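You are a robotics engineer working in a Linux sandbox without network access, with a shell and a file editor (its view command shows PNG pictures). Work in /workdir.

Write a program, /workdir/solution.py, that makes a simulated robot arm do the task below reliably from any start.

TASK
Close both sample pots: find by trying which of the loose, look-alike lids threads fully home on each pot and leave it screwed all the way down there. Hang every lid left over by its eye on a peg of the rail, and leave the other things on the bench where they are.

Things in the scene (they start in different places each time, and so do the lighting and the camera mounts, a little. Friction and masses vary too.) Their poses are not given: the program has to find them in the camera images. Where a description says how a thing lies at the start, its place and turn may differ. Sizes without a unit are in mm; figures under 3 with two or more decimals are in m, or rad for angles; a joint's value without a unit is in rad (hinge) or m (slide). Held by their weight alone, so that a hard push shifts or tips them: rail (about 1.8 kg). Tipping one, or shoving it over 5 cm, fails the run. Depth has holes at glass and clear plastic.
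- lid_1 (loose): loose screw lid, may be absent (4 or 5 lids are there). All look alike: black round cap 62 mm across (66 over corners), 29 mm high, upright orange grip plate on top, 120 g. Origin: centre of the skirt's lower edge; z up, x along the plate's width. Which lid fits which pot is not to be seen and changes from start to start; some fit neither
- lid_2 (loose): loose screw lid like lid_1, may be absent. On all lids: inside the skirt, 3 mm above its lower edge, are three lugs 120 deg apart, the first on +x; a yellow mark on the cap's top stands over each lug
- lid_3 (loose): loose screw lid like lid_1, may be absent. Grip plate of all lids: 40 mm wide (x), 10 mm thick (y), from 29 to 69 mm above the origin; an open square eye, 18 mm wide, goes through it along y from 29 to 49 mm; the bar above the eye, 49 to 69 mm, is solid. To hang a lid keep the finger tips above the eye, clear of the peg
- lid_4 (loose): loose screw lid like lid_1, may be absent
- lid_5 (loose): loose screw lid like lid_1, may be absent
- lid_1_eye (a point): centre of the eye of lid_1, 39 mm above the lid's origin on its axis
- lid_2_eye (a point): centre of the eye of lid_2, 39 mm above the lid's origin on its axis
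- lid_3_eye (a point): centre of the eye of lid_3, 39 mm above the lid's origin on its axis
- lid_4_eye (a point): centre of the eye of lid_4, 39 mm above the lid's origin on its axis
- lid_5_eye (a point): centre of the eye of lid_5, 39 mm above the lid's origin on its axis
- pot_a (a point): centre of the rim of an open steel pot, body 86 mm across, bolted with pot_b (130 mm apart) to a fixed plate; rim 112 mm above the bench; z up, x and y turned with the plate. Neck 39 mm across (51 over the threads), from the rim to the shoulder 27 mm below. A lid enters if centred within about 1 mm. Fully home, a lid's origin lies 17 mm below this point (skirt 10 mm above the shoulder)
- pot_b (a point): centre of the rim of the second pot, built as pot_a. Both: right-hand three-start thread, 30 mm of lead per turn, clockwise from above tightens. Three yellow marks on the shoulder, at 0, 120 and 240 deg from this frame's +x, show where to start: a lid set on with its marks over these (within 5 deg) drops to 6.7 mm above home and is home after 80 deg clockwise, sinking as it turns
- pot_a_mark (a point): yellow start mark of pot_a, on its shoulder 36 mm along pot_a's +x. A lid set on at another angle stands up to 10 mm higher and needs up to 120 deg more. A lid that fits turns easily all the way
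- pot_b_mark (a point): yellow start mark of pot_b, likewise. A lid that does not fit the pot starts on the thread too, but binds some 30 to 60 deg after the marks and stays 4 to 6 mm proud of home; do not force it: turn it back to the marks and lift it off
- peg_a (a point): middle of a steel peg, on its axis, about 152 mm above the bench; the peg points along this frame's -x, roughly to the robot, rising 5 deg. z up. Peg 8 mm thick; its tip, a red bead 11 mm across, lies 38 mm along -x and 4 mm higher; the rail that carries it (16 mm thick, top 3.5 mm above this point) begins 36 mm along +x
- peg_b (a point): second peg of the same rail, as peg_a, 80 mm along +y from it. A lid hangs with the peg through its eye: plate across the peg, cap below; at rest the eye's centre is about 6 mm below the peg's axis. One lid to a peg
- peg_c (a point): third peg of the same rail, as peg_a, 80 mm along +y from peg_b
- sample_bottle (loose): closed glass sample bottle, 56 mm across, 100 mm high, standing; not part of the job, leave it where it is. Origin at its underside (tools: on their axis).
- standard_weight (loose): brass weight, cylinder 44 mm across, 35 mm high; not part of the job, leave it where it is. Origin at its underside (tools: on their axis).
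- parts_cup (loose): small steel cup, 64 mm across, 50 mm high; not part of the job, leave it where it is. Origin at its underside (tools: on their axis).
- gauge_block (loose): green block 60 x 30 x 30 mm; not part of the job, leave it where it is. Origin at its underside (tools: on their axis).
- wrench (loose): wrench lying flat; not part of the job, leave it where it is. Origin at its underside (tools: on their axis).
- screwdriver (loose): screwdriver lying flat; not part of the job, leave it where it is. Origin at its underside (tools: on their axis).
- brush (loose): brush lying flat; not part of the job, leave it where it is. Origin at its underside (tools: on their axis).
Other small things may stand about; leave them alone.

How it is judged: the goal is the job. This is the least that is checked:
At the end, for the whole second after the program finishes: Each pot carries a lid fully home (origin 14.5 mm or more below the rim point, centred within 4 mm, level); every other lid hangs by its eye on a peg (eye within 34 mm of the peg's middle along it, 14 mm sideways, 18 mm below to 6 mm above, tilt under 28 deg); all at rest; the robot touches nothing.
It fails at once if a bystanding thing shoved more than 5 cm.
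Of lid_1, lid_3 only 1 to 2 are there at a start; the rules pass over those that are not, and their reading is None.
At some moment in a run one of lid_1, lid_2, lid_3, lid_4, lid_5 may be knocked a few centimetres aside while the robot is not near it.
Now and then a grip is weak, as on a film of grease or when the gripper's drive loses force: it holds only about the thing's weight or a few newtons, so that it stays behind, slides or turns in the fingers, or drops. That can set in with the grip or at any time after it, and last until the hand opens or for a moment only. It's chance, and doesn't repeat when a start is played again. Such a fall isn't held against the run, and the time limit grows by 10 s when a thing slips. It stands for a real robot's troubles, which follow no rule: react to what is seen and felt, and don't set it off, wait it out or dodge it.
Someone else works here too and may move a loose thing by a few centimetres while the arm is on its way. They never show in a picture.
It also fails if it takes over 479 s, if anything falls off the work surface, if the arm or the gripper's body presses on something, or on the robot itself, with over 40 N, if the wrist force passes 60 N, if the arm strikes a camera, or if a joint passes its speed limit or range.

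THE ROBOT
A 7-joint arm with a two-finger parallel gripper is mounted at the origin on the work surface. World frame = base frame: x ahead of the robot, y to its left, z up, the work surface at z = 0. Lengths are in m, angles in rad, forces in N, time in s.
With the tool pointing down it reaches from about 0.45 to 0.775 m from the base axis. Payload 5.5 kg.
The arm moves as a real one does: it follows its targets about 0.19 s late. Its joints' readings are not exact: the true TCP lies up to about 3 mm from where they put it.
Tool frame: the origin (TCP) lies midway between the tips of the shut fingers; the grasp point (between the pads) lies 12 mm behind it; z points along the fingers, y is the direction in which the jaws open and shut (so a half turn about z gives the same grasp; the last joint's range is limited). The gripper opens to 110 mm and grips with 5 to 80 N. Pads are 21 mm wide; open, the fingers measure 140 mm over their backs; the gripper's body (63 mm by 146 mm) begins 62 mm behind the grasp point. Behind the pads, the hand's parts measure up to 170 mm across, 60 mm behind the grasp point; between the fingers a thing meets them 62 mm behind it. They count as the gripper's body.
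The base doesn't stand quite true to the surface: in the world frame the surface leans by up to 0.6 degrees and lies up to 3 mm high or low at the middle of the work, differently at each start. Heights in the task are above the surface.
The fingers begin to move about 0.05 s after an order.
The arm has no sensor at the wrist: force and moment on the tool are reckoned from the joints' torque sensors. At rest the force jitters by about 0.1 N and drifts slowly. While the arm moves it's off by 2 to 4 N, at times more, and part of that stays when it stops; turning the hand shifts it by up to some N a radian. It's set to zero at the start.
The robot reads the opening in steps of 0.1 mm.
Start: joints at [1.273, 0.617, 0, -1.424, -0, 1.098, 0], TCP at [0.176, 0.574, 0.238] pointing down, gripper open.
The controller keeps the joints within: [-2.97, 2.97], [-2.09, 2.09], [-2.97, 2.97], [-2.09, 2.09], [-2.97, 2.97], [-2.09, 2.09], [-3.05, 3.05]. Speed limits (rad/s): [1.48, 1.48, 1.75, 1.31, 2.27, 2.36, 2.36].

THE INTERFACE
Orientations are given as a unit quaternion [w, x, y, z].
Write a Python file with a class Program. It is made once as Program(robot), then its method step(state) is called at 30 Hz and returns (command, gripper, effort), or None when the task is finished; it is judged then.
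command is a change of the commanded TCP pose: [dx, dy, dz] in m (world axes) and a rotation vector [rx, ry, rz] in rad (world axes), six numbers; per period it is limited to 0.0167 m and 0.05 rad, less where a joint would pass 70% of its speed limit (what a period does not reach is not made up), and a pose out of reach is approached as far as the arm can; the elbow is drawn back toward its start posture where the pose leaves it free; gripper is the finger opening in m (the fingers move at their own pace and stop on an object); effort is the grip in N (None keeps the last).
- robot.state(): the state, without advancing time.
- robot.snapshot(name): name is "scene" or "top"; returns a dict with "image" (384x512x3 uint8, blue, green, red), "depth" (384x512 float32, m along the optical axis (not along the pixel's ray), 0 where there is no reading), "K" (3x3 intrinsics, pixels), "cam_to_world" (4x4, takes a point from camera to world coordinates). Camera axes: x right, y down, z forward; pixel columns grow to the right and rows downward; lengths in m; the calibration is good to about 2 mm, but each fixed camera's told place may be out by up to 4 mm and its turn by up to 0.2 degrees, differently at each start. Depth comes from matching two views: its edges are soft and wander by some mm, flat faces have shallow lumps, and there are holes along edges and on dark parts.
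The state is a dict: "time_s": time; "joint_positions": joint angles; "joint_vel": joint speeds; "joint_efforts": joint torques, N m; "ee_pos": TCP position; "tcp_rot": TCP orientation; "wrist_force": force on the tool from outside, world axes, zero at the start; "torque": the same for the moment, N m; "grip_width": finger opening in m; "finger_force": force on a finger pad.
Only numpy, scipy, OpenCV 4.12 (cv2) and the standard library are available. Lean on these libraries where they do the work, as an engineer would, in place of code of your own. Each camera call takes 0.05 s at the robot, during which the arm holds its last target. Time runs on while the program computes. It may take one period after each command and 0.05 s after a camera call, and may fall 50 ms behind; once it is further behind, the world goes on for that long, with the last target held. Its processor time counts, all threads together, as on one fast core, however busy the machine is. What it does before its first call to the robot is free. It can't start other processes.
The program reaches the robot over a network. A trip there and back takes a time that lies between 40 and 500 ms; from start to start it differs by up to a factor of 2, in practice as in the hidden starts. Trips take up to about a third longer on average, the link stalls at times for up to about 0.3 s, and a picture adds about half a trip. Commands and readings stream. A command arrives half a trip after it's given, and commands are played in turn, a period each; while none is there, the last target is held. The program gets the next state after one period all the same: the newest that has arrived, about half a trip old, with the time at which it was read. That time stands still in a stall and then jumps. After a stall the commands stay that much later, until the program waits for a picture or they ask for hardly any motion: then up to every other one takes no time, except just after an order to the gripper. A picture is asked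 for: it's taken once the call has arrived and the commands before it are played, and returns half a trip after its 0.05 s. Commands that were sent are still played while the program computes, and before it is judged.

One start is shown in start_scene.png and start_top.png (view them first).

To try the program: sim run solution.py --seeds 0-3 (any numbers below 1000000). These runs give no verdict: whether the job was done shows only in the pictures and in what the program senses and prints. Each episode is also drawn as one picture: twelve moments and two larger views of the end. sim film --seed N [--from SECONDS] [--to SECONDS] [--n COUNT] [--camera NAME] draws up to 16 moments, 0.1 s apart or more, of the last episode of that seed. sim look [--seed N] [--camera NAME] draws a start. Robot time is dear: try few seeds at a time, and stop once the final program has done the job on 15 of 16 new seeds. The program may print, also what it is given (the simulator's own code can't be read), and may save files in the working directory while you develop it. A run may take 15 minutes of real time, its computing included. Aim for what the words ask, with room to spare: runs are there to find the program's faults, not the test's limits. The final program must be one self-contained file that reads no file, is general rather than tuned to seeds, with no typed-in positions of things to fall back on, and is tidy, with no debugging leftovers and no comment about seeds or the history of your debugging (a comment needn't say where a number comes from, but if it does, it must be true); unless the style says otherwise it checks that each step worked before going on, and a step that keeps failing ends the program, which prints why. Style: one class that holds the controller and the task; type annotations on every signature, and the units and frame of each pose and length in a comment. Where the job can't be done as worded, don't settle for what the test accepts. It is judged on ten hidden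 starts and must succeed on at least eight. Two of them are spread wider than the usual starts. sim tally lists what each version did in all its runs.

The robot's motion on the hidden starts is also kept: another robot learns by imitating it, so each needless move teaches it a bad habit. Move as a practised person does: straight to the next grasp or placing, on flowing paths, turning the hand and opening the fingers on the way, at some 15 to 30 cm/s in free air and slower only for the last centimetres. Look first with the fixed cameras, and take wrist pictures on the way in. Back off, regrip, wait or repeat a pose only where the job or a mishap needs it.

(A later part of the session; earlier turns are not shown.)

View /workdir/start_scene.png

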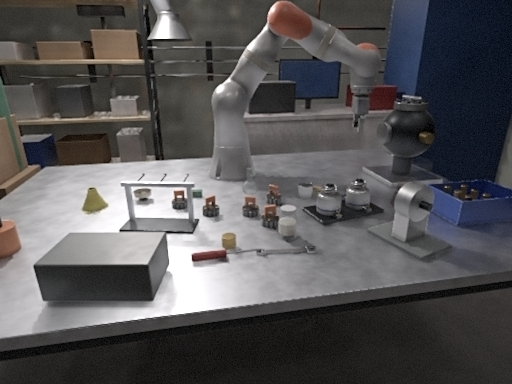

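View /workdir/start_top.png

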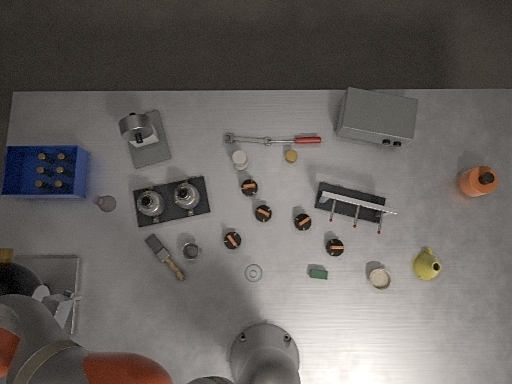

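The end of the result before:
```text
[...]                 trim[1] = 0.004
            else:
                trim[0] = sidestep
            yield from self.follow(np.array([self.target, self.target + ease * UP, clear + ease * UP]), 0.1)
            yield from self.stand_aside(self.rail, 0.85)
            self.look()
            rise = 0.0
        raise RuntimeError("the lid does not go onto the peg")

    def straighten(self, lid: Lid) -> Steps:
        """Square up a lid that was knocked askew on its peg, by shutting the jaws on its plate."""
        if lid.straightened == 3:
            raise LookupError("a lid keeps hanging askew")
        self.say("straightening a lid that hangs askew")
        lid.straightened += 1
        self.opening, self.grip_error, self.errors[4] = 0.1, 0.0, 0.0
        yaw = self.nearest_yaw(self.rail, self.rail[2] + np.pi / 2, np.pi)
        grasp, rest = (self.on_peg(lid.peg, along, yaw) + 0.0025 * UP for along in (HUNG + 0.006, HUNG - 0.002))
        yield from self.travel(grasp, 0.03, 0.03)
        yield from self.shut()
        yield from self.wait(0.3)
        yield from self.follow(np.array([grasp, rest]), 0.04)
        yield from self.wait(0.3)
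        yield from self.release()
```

```bash
cd /workdir && sed -n 1,520p solution.py
```

```bash
cd /workdir && sed -n 520,1050p solution.py
```

```bash
cd /workdir && sed -n 1050,1600p solution.py
```

```text
"""Screw the fitting lids onto the two sample pots and hang the other lids on the rail.

The top camera maps the bench. Each lid is taken by its grip plate, felt onto a pot and
turned; it fits if it keeps sinking along the thread until it is home. The scene camera
checks each lid before it is grasped and, in the hand, before it meets a pot or a peg.

Units are m, rad, N and s throughout. Frames and poses:
  world      the robot's base frame, in which the hand is commanded.
  map        the world frame as the top camera sees it, some mm off; the offset is learnt.
  bench      (slope x, slope y, height at MIDDLE) of the work surface.
  flat pose  (x, y, yaw) of a thing on the bench, map frame. Points in a thing's own frame
             have z as the height above the bench.
  hand pose  (x, y, z, yaw, tilt) of the TCP, world frame. The jaws shut across the yaw
             direction; a positive tilt leans the wrist toward it; 0 points straight down.
"""
from collections import deque
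from collections.abc import Callable, Generator, Sequence
from itertools import permutations, product
from types import SimpleNamespace
from typing import Any

import cv2
import numpy as np
from scipy import ndimage
from scipy.optimize import least_squares, minimize_scalar
from scipy.spatial import KDTree
from scipy.spatial.transform import Rotation

Array = np.ndarray
Picture = dict[str, Array]
Lid = SimpleNamespace
Steps = Generator[Array, None, Any]  # yields one hand pose per control period

DT = 1 / 30                          # s, control period
MIDDLE = np.array([0.55, 0.0])       # m, world: middle of the arm's work area
UP = np.array([0.0, 0.0, 1.0, 0.0, 0.0])  # unit step upward of a hand pose

# Lid, m above its origin.
CAP_TOP, EYE, PLATE_TOP = 0.029, 0.039, 0.069
GRIP_HEIGHT = 0.053                  # finger tips on the bar, clear of the eye
CAP_OPENING = 0.084                  # finger opening to go round the cap
LEAN = np.radians(123)               # a tipped lid's axis from the vertical, resting on its plate
TIPPED_CENTRE = 0.034                # height of a tipped lid's cap centre, its flat pose's origin

# Pots and rail, m in their own frames.
POTS = np.array([[0.0, -0.065, 0.112], [0.0, 0.065, 0.112]])  # rim centres
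POT_PLATE = np.array([0.070, 0.135, 0.010])                   # half width, half length, height
BEADS = np.array([[0.0, y, 0.156] for y in (-0.08, 0.0, 0.08)])  # peg tips; pegs run along +x
RAIL_FOOT = np.array([[0.098, 0.0], [0.05, 0.124]])           # centre and half sizes of its foot
PEG_AXIS = np.array([1.0, 0.0, -0.1])                         # from a bead toward the rail
STAND_OFF, HUNG = -0.052, 0.032      # m past the bead at which a lid is sighted, and left
RAIL_SIGHT_BIAS = 0.0015             # m by which a well held lid shows high behind the pegs
HUNG_LEVEL = BEADS[0, 2] - 0.009 - EYE  # m, a hanging lid's origin above the bench
PITCH = 0.030 / (2 * np.pi)          # m of sinking per rad of turn
RUN_UP = np.radians(5)               # a lid is set on this far before the marks
SEAT_DEPTH = 0.0103 - PITCH * RUN_UP  # m, lid origin below the rim when set on
HOME_DEPTH = 0.017                   # m, the same when fully home
FULL_TURN = RUN_UP + np.radians(120)  # home, plus the thread's slack
HOME_TURN = RUN_UP + np.radians(97)   # a lid that fits turns at least this far
MISFIT_TURN = RUN_UP + np.radians(76)  # a lid that does not fit binds before this
MISFIT_SINK = 0.0018                 # m, about how far such a lid sinks

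# Arm.
SHOULDER, UPPER_ARM, FOREARM, HAND = 0.36, 0.42, 0.40, 0.284  # m, link lengths
JOINT_RANGE = np.array([2.9, 2.0, 2.9, 2.07, 2.9, 2.0, 2.75])  # rad, kept inside the limits
JOINT_SPEED = 0.55 * np.array([1.48, 1.48, 1.75, 1.31, 2.27, 2.36, 2.36])  # rad/s
SPEED, ACCELERATION = 0.28, 0.7      # m/s and m/s^2 in free air
METRIC = np.array([1.0, 1.0, 1.0, 0.2, 0.3])  # m of path per unit of each pose element
SENSOR_LEVER = np.array([0.0, 0.0, -0.168])   # m, world: from where moments are told to the TCP
EASY_GRIP, CARRY_GRIP, FIRM_GRIP = 12.0, 20.0, 40.0  # N; a light grip lets a lid slide before harm is done
PRESS_STIFFNESS = 16e3               # N per m of commanded travel into a contact
LID_STIFFNESS = 37e3                 # N per m of measured travel into a contact
MAX_LIDS, MAX_MISHAPS = 5, 10


def new_lid(pixel: Array) -> Lid:
    """The record of a lid whose plate shows at this pixel of the top camera."""
    return Lid(
        pose=np.zeros(3), level=0.0,  # flat pose, and m of its origin above the bench
        pot=None, peg=None,           # the pot it sits on, or the peg it hangs on
        pixel=pixel, patch=None,      # its looks in the top and the scene camera
        misfits=set(),                # the pots it has failed on
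        done=False, lost=False, tipped=False,
        cocked=False,                 # it was left on a pot and has shifted there
        doubted=False,                # it has been taken afresh once on a doubtful sign
        straightened=0,               # how often it was squared up on its peg
        half_turn=0.0,                # rad, its yaw less the hand's while it is held
        sighted=None,                 # m by which it showed high over the pot it is being set on
        seat=None, zero=None,         # hand pose when it was set on, and the wrench (world) in free air there
        sunk=0.0, turned=0.0,         # m and rad from there to where it bound
        slipped=False)                # the fingers slid down its plate meanwhile


# ---------------------------------------------------------------- geometry

def wrap(angle: float, period: float = 2 * np.pi) -> float:
    """The angle nearest to zero that equals this one modulo the period."""
    return (angle + period / 2) % period - period / 2


def heading(yaw: float) -> Array:
    """Unit vector (x, y) at this yaw."""
    return np.array([np.cos(yaw), np.sin(yaw)])


def azimuth(point: Array) -> float:
    """Direction of a point as seen from the robot's base."""
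    return float(np.arctan2(point[1], point[0]))


def box(x: Sequence[float], y: Sequence[float], z: Sequence[float], step: float = 1.0) -> Array:
    """Points (m) of a box with these ranges: its corners, or a lattice at most `step` apart."""
    axes = [np.linspace(a, b, int(np.ceil((b - a) / step)) + 1) for a, b in (x, y, z)]
    return np.array(list(product(*axes)))


def rings(radius: float, heights: Sequence[float], count: int = 20) -> Array:
    """Points (m) on level circles about the z axis."""
    angles = np.arange(count) * 2 * np.pi / count
    return np.array([[*(radius * heading(a)), z] for z in heights for a in angles])


def bench_height(bench: Array, points: Array) -> Array:
    """z (m) of the work surface under the points."""
    return (points[..., :2] - MIDDLE) @ bench[:2] + bench[2]


def place(bench: Array, pose: Array, points: Array) -> Array:
    """Points (m) from the own frame of a thing at this flat pose to the map frame."""
    points = np.asarray(points, float)
    xy = pose[:2] + points[..., :2] @ np.array([heading(pose[2]), heading(pose[2] + np.pi / 2)])
    height = points[..., 2:]
    return np.concatenate([xy - height * bench[:2], bench_height(bench, xy)[..., None] + height], -1)


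def own_frame(pose: Array, points: Array) -> Array:
    """(x, y) in m of map points in the own frame of a thing at this flat pose."""
    return (points[..., :2] - pose[:2]) @ np.array([heading(pose[2]), heading(pose[2] + np.pi / 2)]).T


def orientation(poses: Array) -> Rotation:
    """Tool frame to world frame for one or several hand poses."""
    return Rotation.from_euler("ZY", poses[..., 3:] + [0.0, np.pi])


def backed(pose: Array, distance: float) -> Array:
    """The hand pose drawn back along the fingers by a distance (m)."""
    return pose + distance * np.r_[np.sin(pose[4]) * heading(pose[3]), np.cos(pose[4]), 0, 0]


def joint_angles(poses: Array) -> Array:
    """Joint angles (n x 7) for hand poses with the elbow upright; the elbow is 0 out of reach."""
    tool = orientation(poses)
    wrist = poses[:, :3] - HAND * tool.apply([0, 0, 1]) - [0, 0, SHOULDER]
    out, span = np.hypot(wrist[:, 0], wrist[:, 1]), np.linalg.norm(wrist, axis=1)
    bend = np.arccos(np.clip((span**2 - UPPER_ARM**2 - FOREARM**2) / (2 * UPPER_ARM * FOREARM), -1, 1))
    base = np.arctan2(wrist[:, 1], wrist[:, 0])
    lift = np.arctan2(out, wrist[:, 2]) - np.arctan2(FOREARM * np.sin(bend), UPPER_ARM + FOREARM * np.cos(bend))
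    last = (Rotation.from_euler("ZY", np.c_[base, lift + bend]).inv() * tool).as_euler("ZYZ")
    unturned = base - poses[:, 3]
    last[:, 2] = unturned + wrap(last[:, 2] - unturned)
    return np.c_[base, lift, np.zeros(len(poses)), -bend, last]


def reachable(poses: Array) -> Array:
    """Which of the hand poses lie well inside the joints' ranges."""
    joints = joint_angles(poses)
    return np.all(np.abs(joints) < JOINT_RANGE, axis=1) & (joints[:, 3] < -0.3)


def clearance(poses: Array, obstacles: Array, opening: float, load: float | None = None) -> Array:
    """Distance (m) from the hand at each pose to the nearest obstacle point (world frame).

    `load` is the height (m) of the TCP above the underside of a lid in the hand, if any.
    """
    near = np.all((obstacles[:, :2] > poses[:, :2].min(0) - 0.25) & (obstacles[:, :2] < poses[:, :2].max(0) + 0.25), 1)
    offset = (obstacles[near][None] - poses[:, None, :3]).astype(np.float32)
    local = offset @ orientation(poses).as_matrix().astype(np.float32)
    across, along, back = np.abs(local[..., 0]), np.abs(local[..., 1]), -local[..., 2]

    def gap(*excess: Array) -> Array:
        return np.sqrt(sum(np.maximum(e, 0) ** 2 for e in excess))

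    radial = np.hypot(across, along)
    gaps = [gap(across - 0.011, along - opening / 2 - 0.015, -back, back - 0.072),       # fingers
            gap(across - 0.032, along - max(0.073, opening / 2 + 0.03), 0.072 - back, back - 0.15),  # body
            gap(radial - 0.052, 0.15 - back), gap(radial - 0.08, 0.21 - back)]           # flange, wrist
    if load is not None:
        height = offset[..., 2] + load
        gaps.append(gap(np.hypot(offset[..., 0], offset[..., 1]) - 0.033, -height, height - PLATE_TOP))
    return np.minimum.reduce(gaps).min(axis=1, initial=1.0)


def resample(path: Array, step: float) -> Array:
    """A path of hand poses at even steps (m of path)."""
    run = np.r_[0, np.cumsum(np.linalg.norm(np.diff(path, axis=0) * METRIC, axis=1))]
    even = np.linspace(0, run[-1], max(3, int(run[-1] / step) + 2))
    return np.column_stack([np.interp(even, run, column) for column in path.T])


def rounded(corners: Sequence[Array], radius: float) -> Array:
    """A path through hand poses whose corners are cut from up to `radius` (m) away."""
    t = np.linspace(0, 1, 40)[:, None]
    path = [corners[0][None]]
    for i in range(1, len(corners) - 1):
        ends = []
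        for j in (i - 1, i + 1):
            leg = corners[j] - corners[i]
            most = 1.0 if j in (0, len(corners) - 1) else 0.5
            ends.append(corners[i] + leg * min(most, radius / (np.linalg.norm(leg * METRIC) + 1e-9)))
        path.append((1 - t) ** 2 * ends[0] + 2 * t * (1 - t) * corners[i] + t**2 * ends[1])
    return np.vstack(path + [corners[-1]])


def timed(path: Array, speed: float | Array, start_zone: float, end_zone: float) -> Array:
    """One hand pose per period along a path, slow within the zones (m of path) at its ends.

    `speed` (m/s) is one limit for the whole path, or several spread evenly along it.
    """
    path = resample(path, 0.001)
    steps = np.diff(path, axis=0) * METRIC
    step = np.linalg.norm(steps, axis=1).mean() + 1e-9
    run = np.arange(len(path)) * step
    bend = np.linalg.norm(ndimage.gaussian_filter1d(steps, 3, axis=0, order=1, mode="nearest"), axis=1) / step**2
    joint_time = np.abs(np.diff(joint_angles(path), axis=0) / JOINT_SPEED).max(axis=1)
    limit = np.minimum(np.sqrt(1.5 * ACCELERATION / (bend + 1e-9)), step / (joint_time + 1e-9))
    speed = np.atleast_1d(speed)
    limit = np.minimum(np.r_[0, limit[:-1], 0], np.interp(run, np.linspace(0, run[-1], len(speed)), speed))
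    slow = (run < start_zone) | (run > run[-1] - end_zone)
    square = np.where(slow, np.minimum(limit, 0.05), limit) ** 2
    gain = 2 * ACCELERATION * run
    square = np.minimum.accumulate(square - gain) + gain
    square = np.minimum.accumulate((square + gain)[::-1])[::-1] - gain
    velocity = np.sqrt(np.maximum(square, 0))
    times = np.r_[0, np.cumsum(2 * step / (velocity[1:] + velocity[:-1] + 1e-9))]
    ticks = np.arange(1, int(times[-1] / DT) + 2) * DT
    return np.column_stack([np.interp(ticks, times, column) for column in path.T])


# Shapes, m in the things' own frames: convex parts for drawing, lattices for keeping clear.
CAP = rings(0.0315, (0, CAP_TOP))
PLATE = box((-0.02, 0.02), (-0.005, 0.005), (CAP_TOP, PLATE_TOP))
PLATE_PARTS = [box((-0.02, 0.02), (-0.005, 0.005), (0.049, PLATE_TOP)),
               box((-0.02, -0.009), (-0.005, 0.005), (CAP_TOP, 0.049)),
               box((0.009, 0.02), (-0.005, 0.005), (CAP_TOP, 0.049))]
MARKS = [Rotation.from_euler("z", a, degrees=True).apply(box((0.021, 0.031), (-0.002, 0.002), (CAP_TOP, 0.0295)))
         for a in (0, 120, 240)]
UPRIGHT_LAYERS = [[CAP], MARKS, [PLATE], [box((-0.02, 0.02), (-0.005, 0.005), (0.068, PLATE_TOP))]]
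TIPPING = Rotation.from_euler("zy", [np.pi / 2, LEAN])  # plate toward +x, flat side down
TIPPED_LAYERS = [[TIPPING.apply(part - [0, 0, CAP_TOP / 2]) + [0, 0, TIPPED_CENTRE] for part in parts]
                 for parts in (PLATE_PARTS, [CAP], [CAP[CAP[:, 2] == 0]])]  # the last is the dark mouth
LID_POINTS = np.vstack([rings(0.033, (0.01, CAP_TOP)), box((-0.02, 0.02), (-0.005, 0.005), (0.04, PLATE_TOP), 0.015)])
TIPPED_POINTS = TIPPING.apply(LID_POINTS - [0, 0, CAP_TOP / 2]) + [0, 0, TIPPED_CENTRE]
POT_POINTS = np.vstack([rings(r, heights) + [x, y, 0] for x, y, _ in POTS
                        for r, heights in ((0.043, (0.025, 0.045, 0.065, 0.083)), (0.025, (0.1, 0.112)))]
                       + [box((-0.07, 0.07), (-0.135, 0.135), (0.01, 0.01), 0.015)])
BEAD_PARTS = [bead + np.vstack([rings(np.sqrt(0.0055**2 - z**2), [z], 8) for z in (-0.005, -0.002, 0.002, 0.005)])
              for bead in BEADS]
PEG_PARTS = [bead + np.vstack([rings(0.004, [0], 8)[:, ::-1] + along * PEG_AXIS for along in (0.004, 0.074)])
             for bead in BEADS]
BAR = box((0.074, 0.09), (-0.124, 0.124), (0.14, 0.156), 0.016)
RAIL_POINTS = np.vstack([box((-0.005, 0.075), (y - 0.005, y + 0.005), (0.149, 0.161), 0.014) for y in BEADS[:, 1]]
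                        + [BAR, box((0.048, 0.148), (-0.124, 0.124), (0.012, 0.012), 0.02)]
                        + [box((0.072, 0.092), (y - 0.01, y + 0.01), (0.02, 0.14), 0.021) for y in (-0.103, 0.103)])


# ---------------------------------------------------------------- vision

def project(picture: Picture, points: Array) -> Array:
    """Pixels (column, row) of world points (m)."""
    camera = picture["cam_to_world"]
    rays = (points - camera[:3, 3]) @ camera[:3, :3] @ picture["K"].T
    return rays[..., :2] / rays[..., 2:]


def sight_lines(picture: Picture, pixels: Array) -> Array:
    """World directions through the pixels, one unit long along the optical axis."""
    pixels = np.asarray(pixels, float)
    homogeneous = np.concatenate([pixels, np.ones(pixels.shape[:-1] + (1,))], -1)
    return homogeneous @ np.linalg.inv(picture["K"]).T @ picture["cam_to_world"][:3, :3].T


def locate(picture: Picture, bench: Array, pixels: Array, height: float) -> Array:
    """Map (x, y) in m of the foot of what the pixels show at this height above the bench."""
    rays, origin = sight_lines(picture, pixels), picture["cam_to_world"][:3, 3]
    reach = (bench_height(bench, origin) + height - origin[2]) / (rays[..., 2] - rays[..., :2] @ bench[:2])
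    return origin[:2] + reach[..., None] * rays[..., :2] + height * bench[:2]


def sample(image: Array, pixels: Array, order: int = 1) -> Array:
    """Values of a one-channel image between its pixels."""
    return ndimage.map_coordinates(image, [pixels[..., 1], pixels[..., 0]], order=order, mode="nearest")


def in_view(picture: Picture, hidden: Array, points: Array) -> Array:
    """Which of the world points (m) show outside a mask of hidden pixels."""
    return sample(hidden.astype(np.uint8), project(picture, points), 0) == 0


def relief(picture: Picture) -> tuple[Array, Array, Array]:
    """From depth: each pixel's world point (m), its height over the bench (0 in holes), the bench."""
    depth = picture["depth"]
    pixels = np.indices(depth.shape)[::-1].transpose(1, 2, 0)
    points = picture["cam_to_world"][:3, 3] + sight_lines(picture, pixels) * depth[..., None]
    flat = points[::3, ::3].reshape(-1, 3)
    flat = flat[np.all(np.abs(flat - [*MIDDLE, 0]) < [0.33, 0.55, 0.03], axis=1)]
    terms = np.c_[flat[:, :2] - MIDDLE, np.ones(len(flat))]
    bench = np.array([0, 0, np.median(flat[:, 2])])
    for tolerance in (0.01, 0.006, 0.004, 0.004, 0.004):
        inside = np.abs(terms @ bench - flat[:, 2]) < tolerance
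        bench = np.linalg.lstsq(terms[inside], flat[inside, 2], rcond=None)[0]
    return points, np.where(depth > 0, points[..., 2] - bench_height(bench, points), 0), bench


def tint(picture: Picture) -> Array:
    """How red or orange each pixel is, whatever the light."""
    image = picture["image"].astype(np.float32)
    return np.maximum(image[..., 2] - image[..., 1], 0) / (image.mean(axis=2) + 40)


def orange(picture: Picture) -> Array:
    """Mask of the pixels with the colour of a grip plate."""
    blue, green, red = picture["image"].astype(np.float32).transpose(2, 0, 1)
    return (red - green > 0.16 * red) & (red - blue > 0.26 * red) & (green - blue > 0.03 * red) & (red > 40)


def red_spots(picture: Picture) -> Array:
    """Response to small red things such as the beads."""
    red = cv2.GaussianBlur(tint(picture), (0, 0), 0.8)
    return cv2.morphologyEx(red, cv2.MORPH_TOPHAT, np.ones((7, 7)))


def coverage(picture: Picture, parts: Sequence[Array], corner: Array, size: Array) -> Array:
    """Which half-pixels of a window (pixels) are covered by convex parts (world points, m)."""
    grid = np.stack(np.meshgrid(*[(np.arange(2 * n) - 0.5) / 2 + c for c, n in zip(corner, size)]), -1)
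    covered = np.zeros(grid.shape[:2], np.float32)
    for part in parts:
        outline = project(picture, part)
        outline = outline[cv2.convexHull(outline.astype(np.float32), returnPoints=False)[:, 0]]
        normals = (np.roll(outline, -1, 0) - outline)[:, ::-1] * [1, -1]
        normals /= np.linalg.norm(normals, axis=1, keepdims=True) + 1e-9
        outside = (grid @ normals.T - (outline * normals).sum(1)).max(-1)
        covered = np.maximum(covered, np.clip(0.5 - 2 * outside, 0, 1), dtype=np.float32)
    return covered


def overlay(coverages: Sequence[Array], blur: float) -> Array:
    """Share of each pixel taken by the background and by each coverage, laid on back to front."""
    shares = [np.ones_like(coverages[0])]
    for covered in coverages:
        shares = [share * (1 - covered) for share in shares] + [covered]
    return np.stack([cv2.resize(cv2.GaussianBlur(share, (0, 0), 2 * blur), None, fx=0.5, fy=0.5,
                                interpolation=cv2.INTER_AREA) for share in shares], -1)


def draw(picture: Picture, layers: Sequence[Sequence[Array]], corner: Array, size: Array, blur: float) -> Array:
    """The overlay of layers of convex parts (world points, m) in a window; blur in pixels."""
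    return overlay([coverage(picture, parts, corner, size) for parts in layers], blur)


def window(picture: Picture, points: Array, border: int) -> tuple[Array, Array]:
    """Corner and size (pixels) of the window round the image of world points (m)."""
    pixels = project(picture, points)
    corner = np.floor(pixels.min(0)).astype(int) - border
    return corner, np.ceil(pixels.max(0)).astype(int) + border + 1 - corner


def cut(image: Array, corner: Array, size: Array) -> Array:
    """A window of an image, with the edge repeated where it reaches outside."""
    return cv2.getRectSubPix(image, tuple(size), tuple(corner + (size - 1) / 2))


def refine(misfit: Callable[[Array], Array], guess: Array, scale: Array) -> tuple[Array, Array]:
    """Least squares from a guess, probing a tenth of `scale` at a time: the best values, their misfit."""
    def slopes(values: Array) -> Array:
        here = misfit(values)
        return np.column_stack([(misfit(values + probe) - here) / probe.sum() for probe in np.diag(scale / 10)])

    fit = least_squares(misfit, guess, slopes, x_scale=scale, max_nfev=8, ftol=2e-3)
    return fit.x, fit.fun


def fit_lid(top: Picture, bench: Array, guess: Array, layers: Sequence[Sequence[Array]]) -> tuple[Array, float, Array]:
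    """Fit a drawing of a lid to the picture: flat pose, share of contrast unexplained, layer colours."""
    points = np.vstack([part for parts in layers for part in parts])
    centre = place(bench, guess, [*(points.min(axis=0) + points.max(axis=0))[:2] / 2, points[:, 2].mean()])
    corner, size = window(top, centre[None], 15)
    column, row = (np.indices(size[::-1])[::-1] + (corner - project(top, centre))[:, None, None]) / 15
    disc = np.hypot(column, row) < 0.9
    seen = cut(top["image"], corner, size)[disc].astype(float)
    shading = np.stack([column, row, column * row, column**2 - row**2], -1)

    def explain(pose: Array) -> tuple[Array, Array]:
        shares = draw(top, [[place(bench, pose, part) for part in parts] for parts in layers], corner, size, 0.25)
        terms = np.concatenate([shares, shares[..., :1] * shading], -1)[disc].astype(float)
        colours = np.linalg.lstsq(terms, seen, rcond=None)[0]
        return (terms @ colours - seen).ravel(), colours

    pose, errors = refine(lambda pose: explain(pose)[0], guess, np.array([0.001, 0.001, 0.05]))
    return pose, float(np.std(errors) / np.std(seen - seen.mean(axis=0))), explain(pose)[1][:len(layers) + 1]


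def plate_blobs(top: Picture, hidden: Array) -> list[Array]:
    """The pixels of each orange patch of a grip plate's size that the arm leaves in view."""
    mask = orange(top)
    labels, _ = ndimage.label(ndimage.binary_dilation(mask, np.ones((3, 3))))
    blobs = [np.column_stack(pixels[::-1]) for pixels in ndimage.value_indices(labels * mask, ignore_value=0).values()]
    plates = []
    for blob in blobs:
        blue, green, red = top["image"][blob[:, 1], blob[:, 0]].mean(axis=0)
        if 12 < len(blob) < 200 and green - blue < red - green < 4 * (green - blue):  # neither brass nor red
            plates += [] if hidden[blob[:, 1], blob[:, 0]].any() else [blob]
    return plates


def upright_lid(top: Picture, bench: Array, blob: Array, level: float) -> tuple[Array, float, Array]:
    """Best fit (see fit_lid) of a lid standing `level` (m) above the bench with this plate."""
    points = locate(top, bench, blob, level + 0.06)
    yaw = azimuth(np.linalg.eigh(np.cov(points.T))[1][:, 1])
    layers = [[part + [0, 0, level] for part in parts] for parts in UPRIGHT_LAYERS]
    first = fit_lid(top, bench, np.r_[points.mean(axis=0), yaw], layers)
    return min(first, fit_lid(top, bench, first[0] + [0, 0, np.pi], layers), key=lambda fit: fit[1])


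def tipped_lid(top: Picture, bench: Array, blob: Array) -> tuple[Array, float, float]:
    """Best fit of a lid on its side with this plate: flat pose, share unexplained, cap's shade (plate = 1)."""
    spot, red = locate(top, bench, blob.mean(axis=0), 0.012), top["image"][..., 2].astype(float)
    fits = []
    for yaw in np.arange(8) * np.pi / 4:
        pose, unexplained, _ = fit_lid(top, bench, np.r_[spot - 0.038 * heading(yaw), yaw], TIPPED_LAYERS)
        cap = place(bench, pose, box((-0.01, 0.01), (-0.02, 0.02), (TIPPED_CENTRE, TIPPED_CENTRE), 0.004))
        fits.append((pose, unexplained, np.percentile(sample(red, project(top, cap)), 30) / sample(red, blob).mean()))
    return min(fits, key=lambda fit: fit[1] + fit[2])


def find_pots(top: Picture, bench: Array, height: Array) -> Array:
    """Flat pose of the pots' plate: roughly from the two bodies in depth, then from its edges."""
    bodies = ndimage.binary_fill_holes(ndimage.binary_closing((height > 0.06) & (height < 0.13)))
    labels, _ = ndimage.label(ndimage.binary_opening(bodies, iterations=3))
    centres = [locate(top, bench, [columns.mean(), rows.mean()], 0.075)
               for rows, columns in ndimage.value_indices(labels, ignore_value=0).values() if 250 < len(rows) < 1000]
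    pairs = [(a, b) for a, b in permutations(centres, 2) if a[1] < b[1] and 0.4 < np.linalg.norm(a + b) / 2 < 0.82
             and abs(np.linalg.norm(a - b) - 0.13) < 0.015]
    if not pairs:
        raise LookupError("the pots are not to be seen")
    a, b = min(pairs, key=lambda pair: abs(np.linalg.norm(pair[0] - pair[1]) - 0.13))
    pose = np.r_[(a + b) / 2, azimuth(b - a) - np.pi / 2]
    brightness = np.log(top["image"].mean(axis=2) + 20)
    for span in (0.012, 0.008, 0.006):
        offsets, terms, found = np.linspace(-span, span, 49), [], []
        for axis, side in product((0, 1), (-1, 1)):
            normal, tangent = side * np.eye(3)[axis], np.eye(3)[1 - axis]
            stations = np.arange(0.008 - POT_PLATE[1 - axis], POT_PLATE[1 - axis] - 0.007, 0.004)
            faces_camera = own_frame(pose, top["cam_to_world"][:3, 3])[axis] * side > POT_PLATE[axis]
            points = (normal * (POT_PLATE[axis] + offsets[:, None]) + stations[:, None, None] * tangent
                      + [0, 0, 0 if faces_camera else POT_PLATE[2]])
            profiles = sample(brightness, project(top, place(bench, pose, points)))
            rise = ndimage.gaussian_filter1d(profiles, 0.0015 * 24 / span, axis=1, order=1, mode="nearest")
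            rise = np.maximum(rise - 0.4 * rise.max(axis=1, keepdims=True), 0)
            found += list(rise @ offsets / (rise.sum(axis=1) + 1e-9))
            terms += [[*normal[:2], s * side * (2 * axis - 1), 1] for s in stations]
        terms, found = np.array(terms), np.array(found) * 1e3
        shift = least_squares(lambda x: terms @ x - found, np.zeros(4), loss="cauchy", f_scale=0.6).x / 1e3
        pose = np.r_[place(bench, pose, [*shift[:2], 0])[:2], pose[2] + shift[2]]
    return pose


def find_rail(top: Picture, bench: Array) -> Array | None:
    """Flat pose of the rail (origin under the middle bead) from its three beads, if all show."""
    red = red_spots(top)
    rows, columns = np.nonzero((red == ndimage.maximum_filter(red, 5)) & (red > 0.015))
    spots, strengths = [], []
    for pixel in np.c_[columns, rows]:
        patch = cut(red, pixel - 2, np.array([5, 5]))
        centre = pixel - 2 + ndimage.center_of_mass(np.maximum(patch - 0.3 * patch[2, 2], 0))[::-1]
        spot = locate(top, bench, centre, BEADS[0, 2])
        if spot[0] > 0.2 and 0.35 < np.linalg.norm(spot) < 0.88:
            spots.append(spot)
            strengths.append(patch[2, 2])
    best, best_score = None, 0.0
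    for i, k in permutations(range(len(spots)), 2):
        span = spots[k] - spots[i]
        if span[1] > 0 and abs(np.linalg.norm(span) - 0.16) < 0.004:
            misses = np.linalg.norm(np.array(spots) - spots[i] - span / 2, axis=1)
            j = misses.argmin()
            score = min(strengths[n] for n in (i, j, k))
            if misses[j] < 0.003 and score > best_score:
                best, best_score = np.r_[(spots[i] + spots[j] + spots[k]) / 3, azimuth(span) - np.pi / 2], score
    return best


def track_rail(first: Picture, top: Picture, bench: Array, start: Array) -> Array | None:
    """Flat pose of the rail that had the pose `start` in the first top picture, found by its bar."""
    reach, level = 45, BAR[:, 2].max()  # mm searched each way; m
    x, y = np.meshgrid(np.arange(66 - reach, 121 + reach), np.arange(-140 - reach, 141 + reach))
    points = place(bench, start, np.stack([x / 1e3, y / 1e3, np.full(x.shape, level)], -1))
    before, now = (sample(np.log(picture["image"].mean(axis=2, dtype=np.float32) + 20), project(picture, points))
                   for picture in (first, top))
    before, now = (view - cv2.GaussianBlur(view, (0, 0), 8) for view in (before, now))

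    def match(turn: float) -> tuple[float, tuple[int, int]]:
        turning = cv2.getRotationMatrix2D((-float(x[0, 0]), -float(y[0, 0])), np.degrees(turn), 1)
        turned = cv2.warpAffine(now, turning, x.shape[::-1], borderMode=cv2.BORDER_REPLICATE)
        return cv2.minMaxLoc(cv2.matchTemplate(turned, before[reach:-reach, reach:-reach], cv2.TM_CCOEFF_NORMED))[1::2]

    turn = minimize_scalar(lambda turn: -match(turn)[0], bounds=(-0.35, 0.35), options={"xatol": 0.002}).x
    score, spot = match(turn)
    pose = start + [0, 0, turn]
    return np.r_[place(bench, pose, [*(np.array(spot) - reach) / 1e3, 0])[:2], pose[2]] if score > 0.6 else None


def bead_shift(scene: Picture, bench: Array, rail: Array) -> Array:
    """Pixels by which the beads show in the scene camera beside their places on the map."""
    centres = []
    for bead, peg in zip(BEAD_PARTS, PEG_PARTS):  # the peg hides part of its bead
        layers = [[place(bench, rail, bead)], [place(bench, rail, peg)]]
        corner, size = window(scene, layers[0][0], 2)
        centres.append(corner + ndimage.center_of_mass(draw(scene, layers, corner, size, 0.25)[..., 1])[::-1])
    shifts = box((-5, 5), (-5, 5), (0, 0), 0.1)[:, :2]
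    redness = sample(red_spots(scene), np.array(centres)[:, None] + shifts, 3)
```

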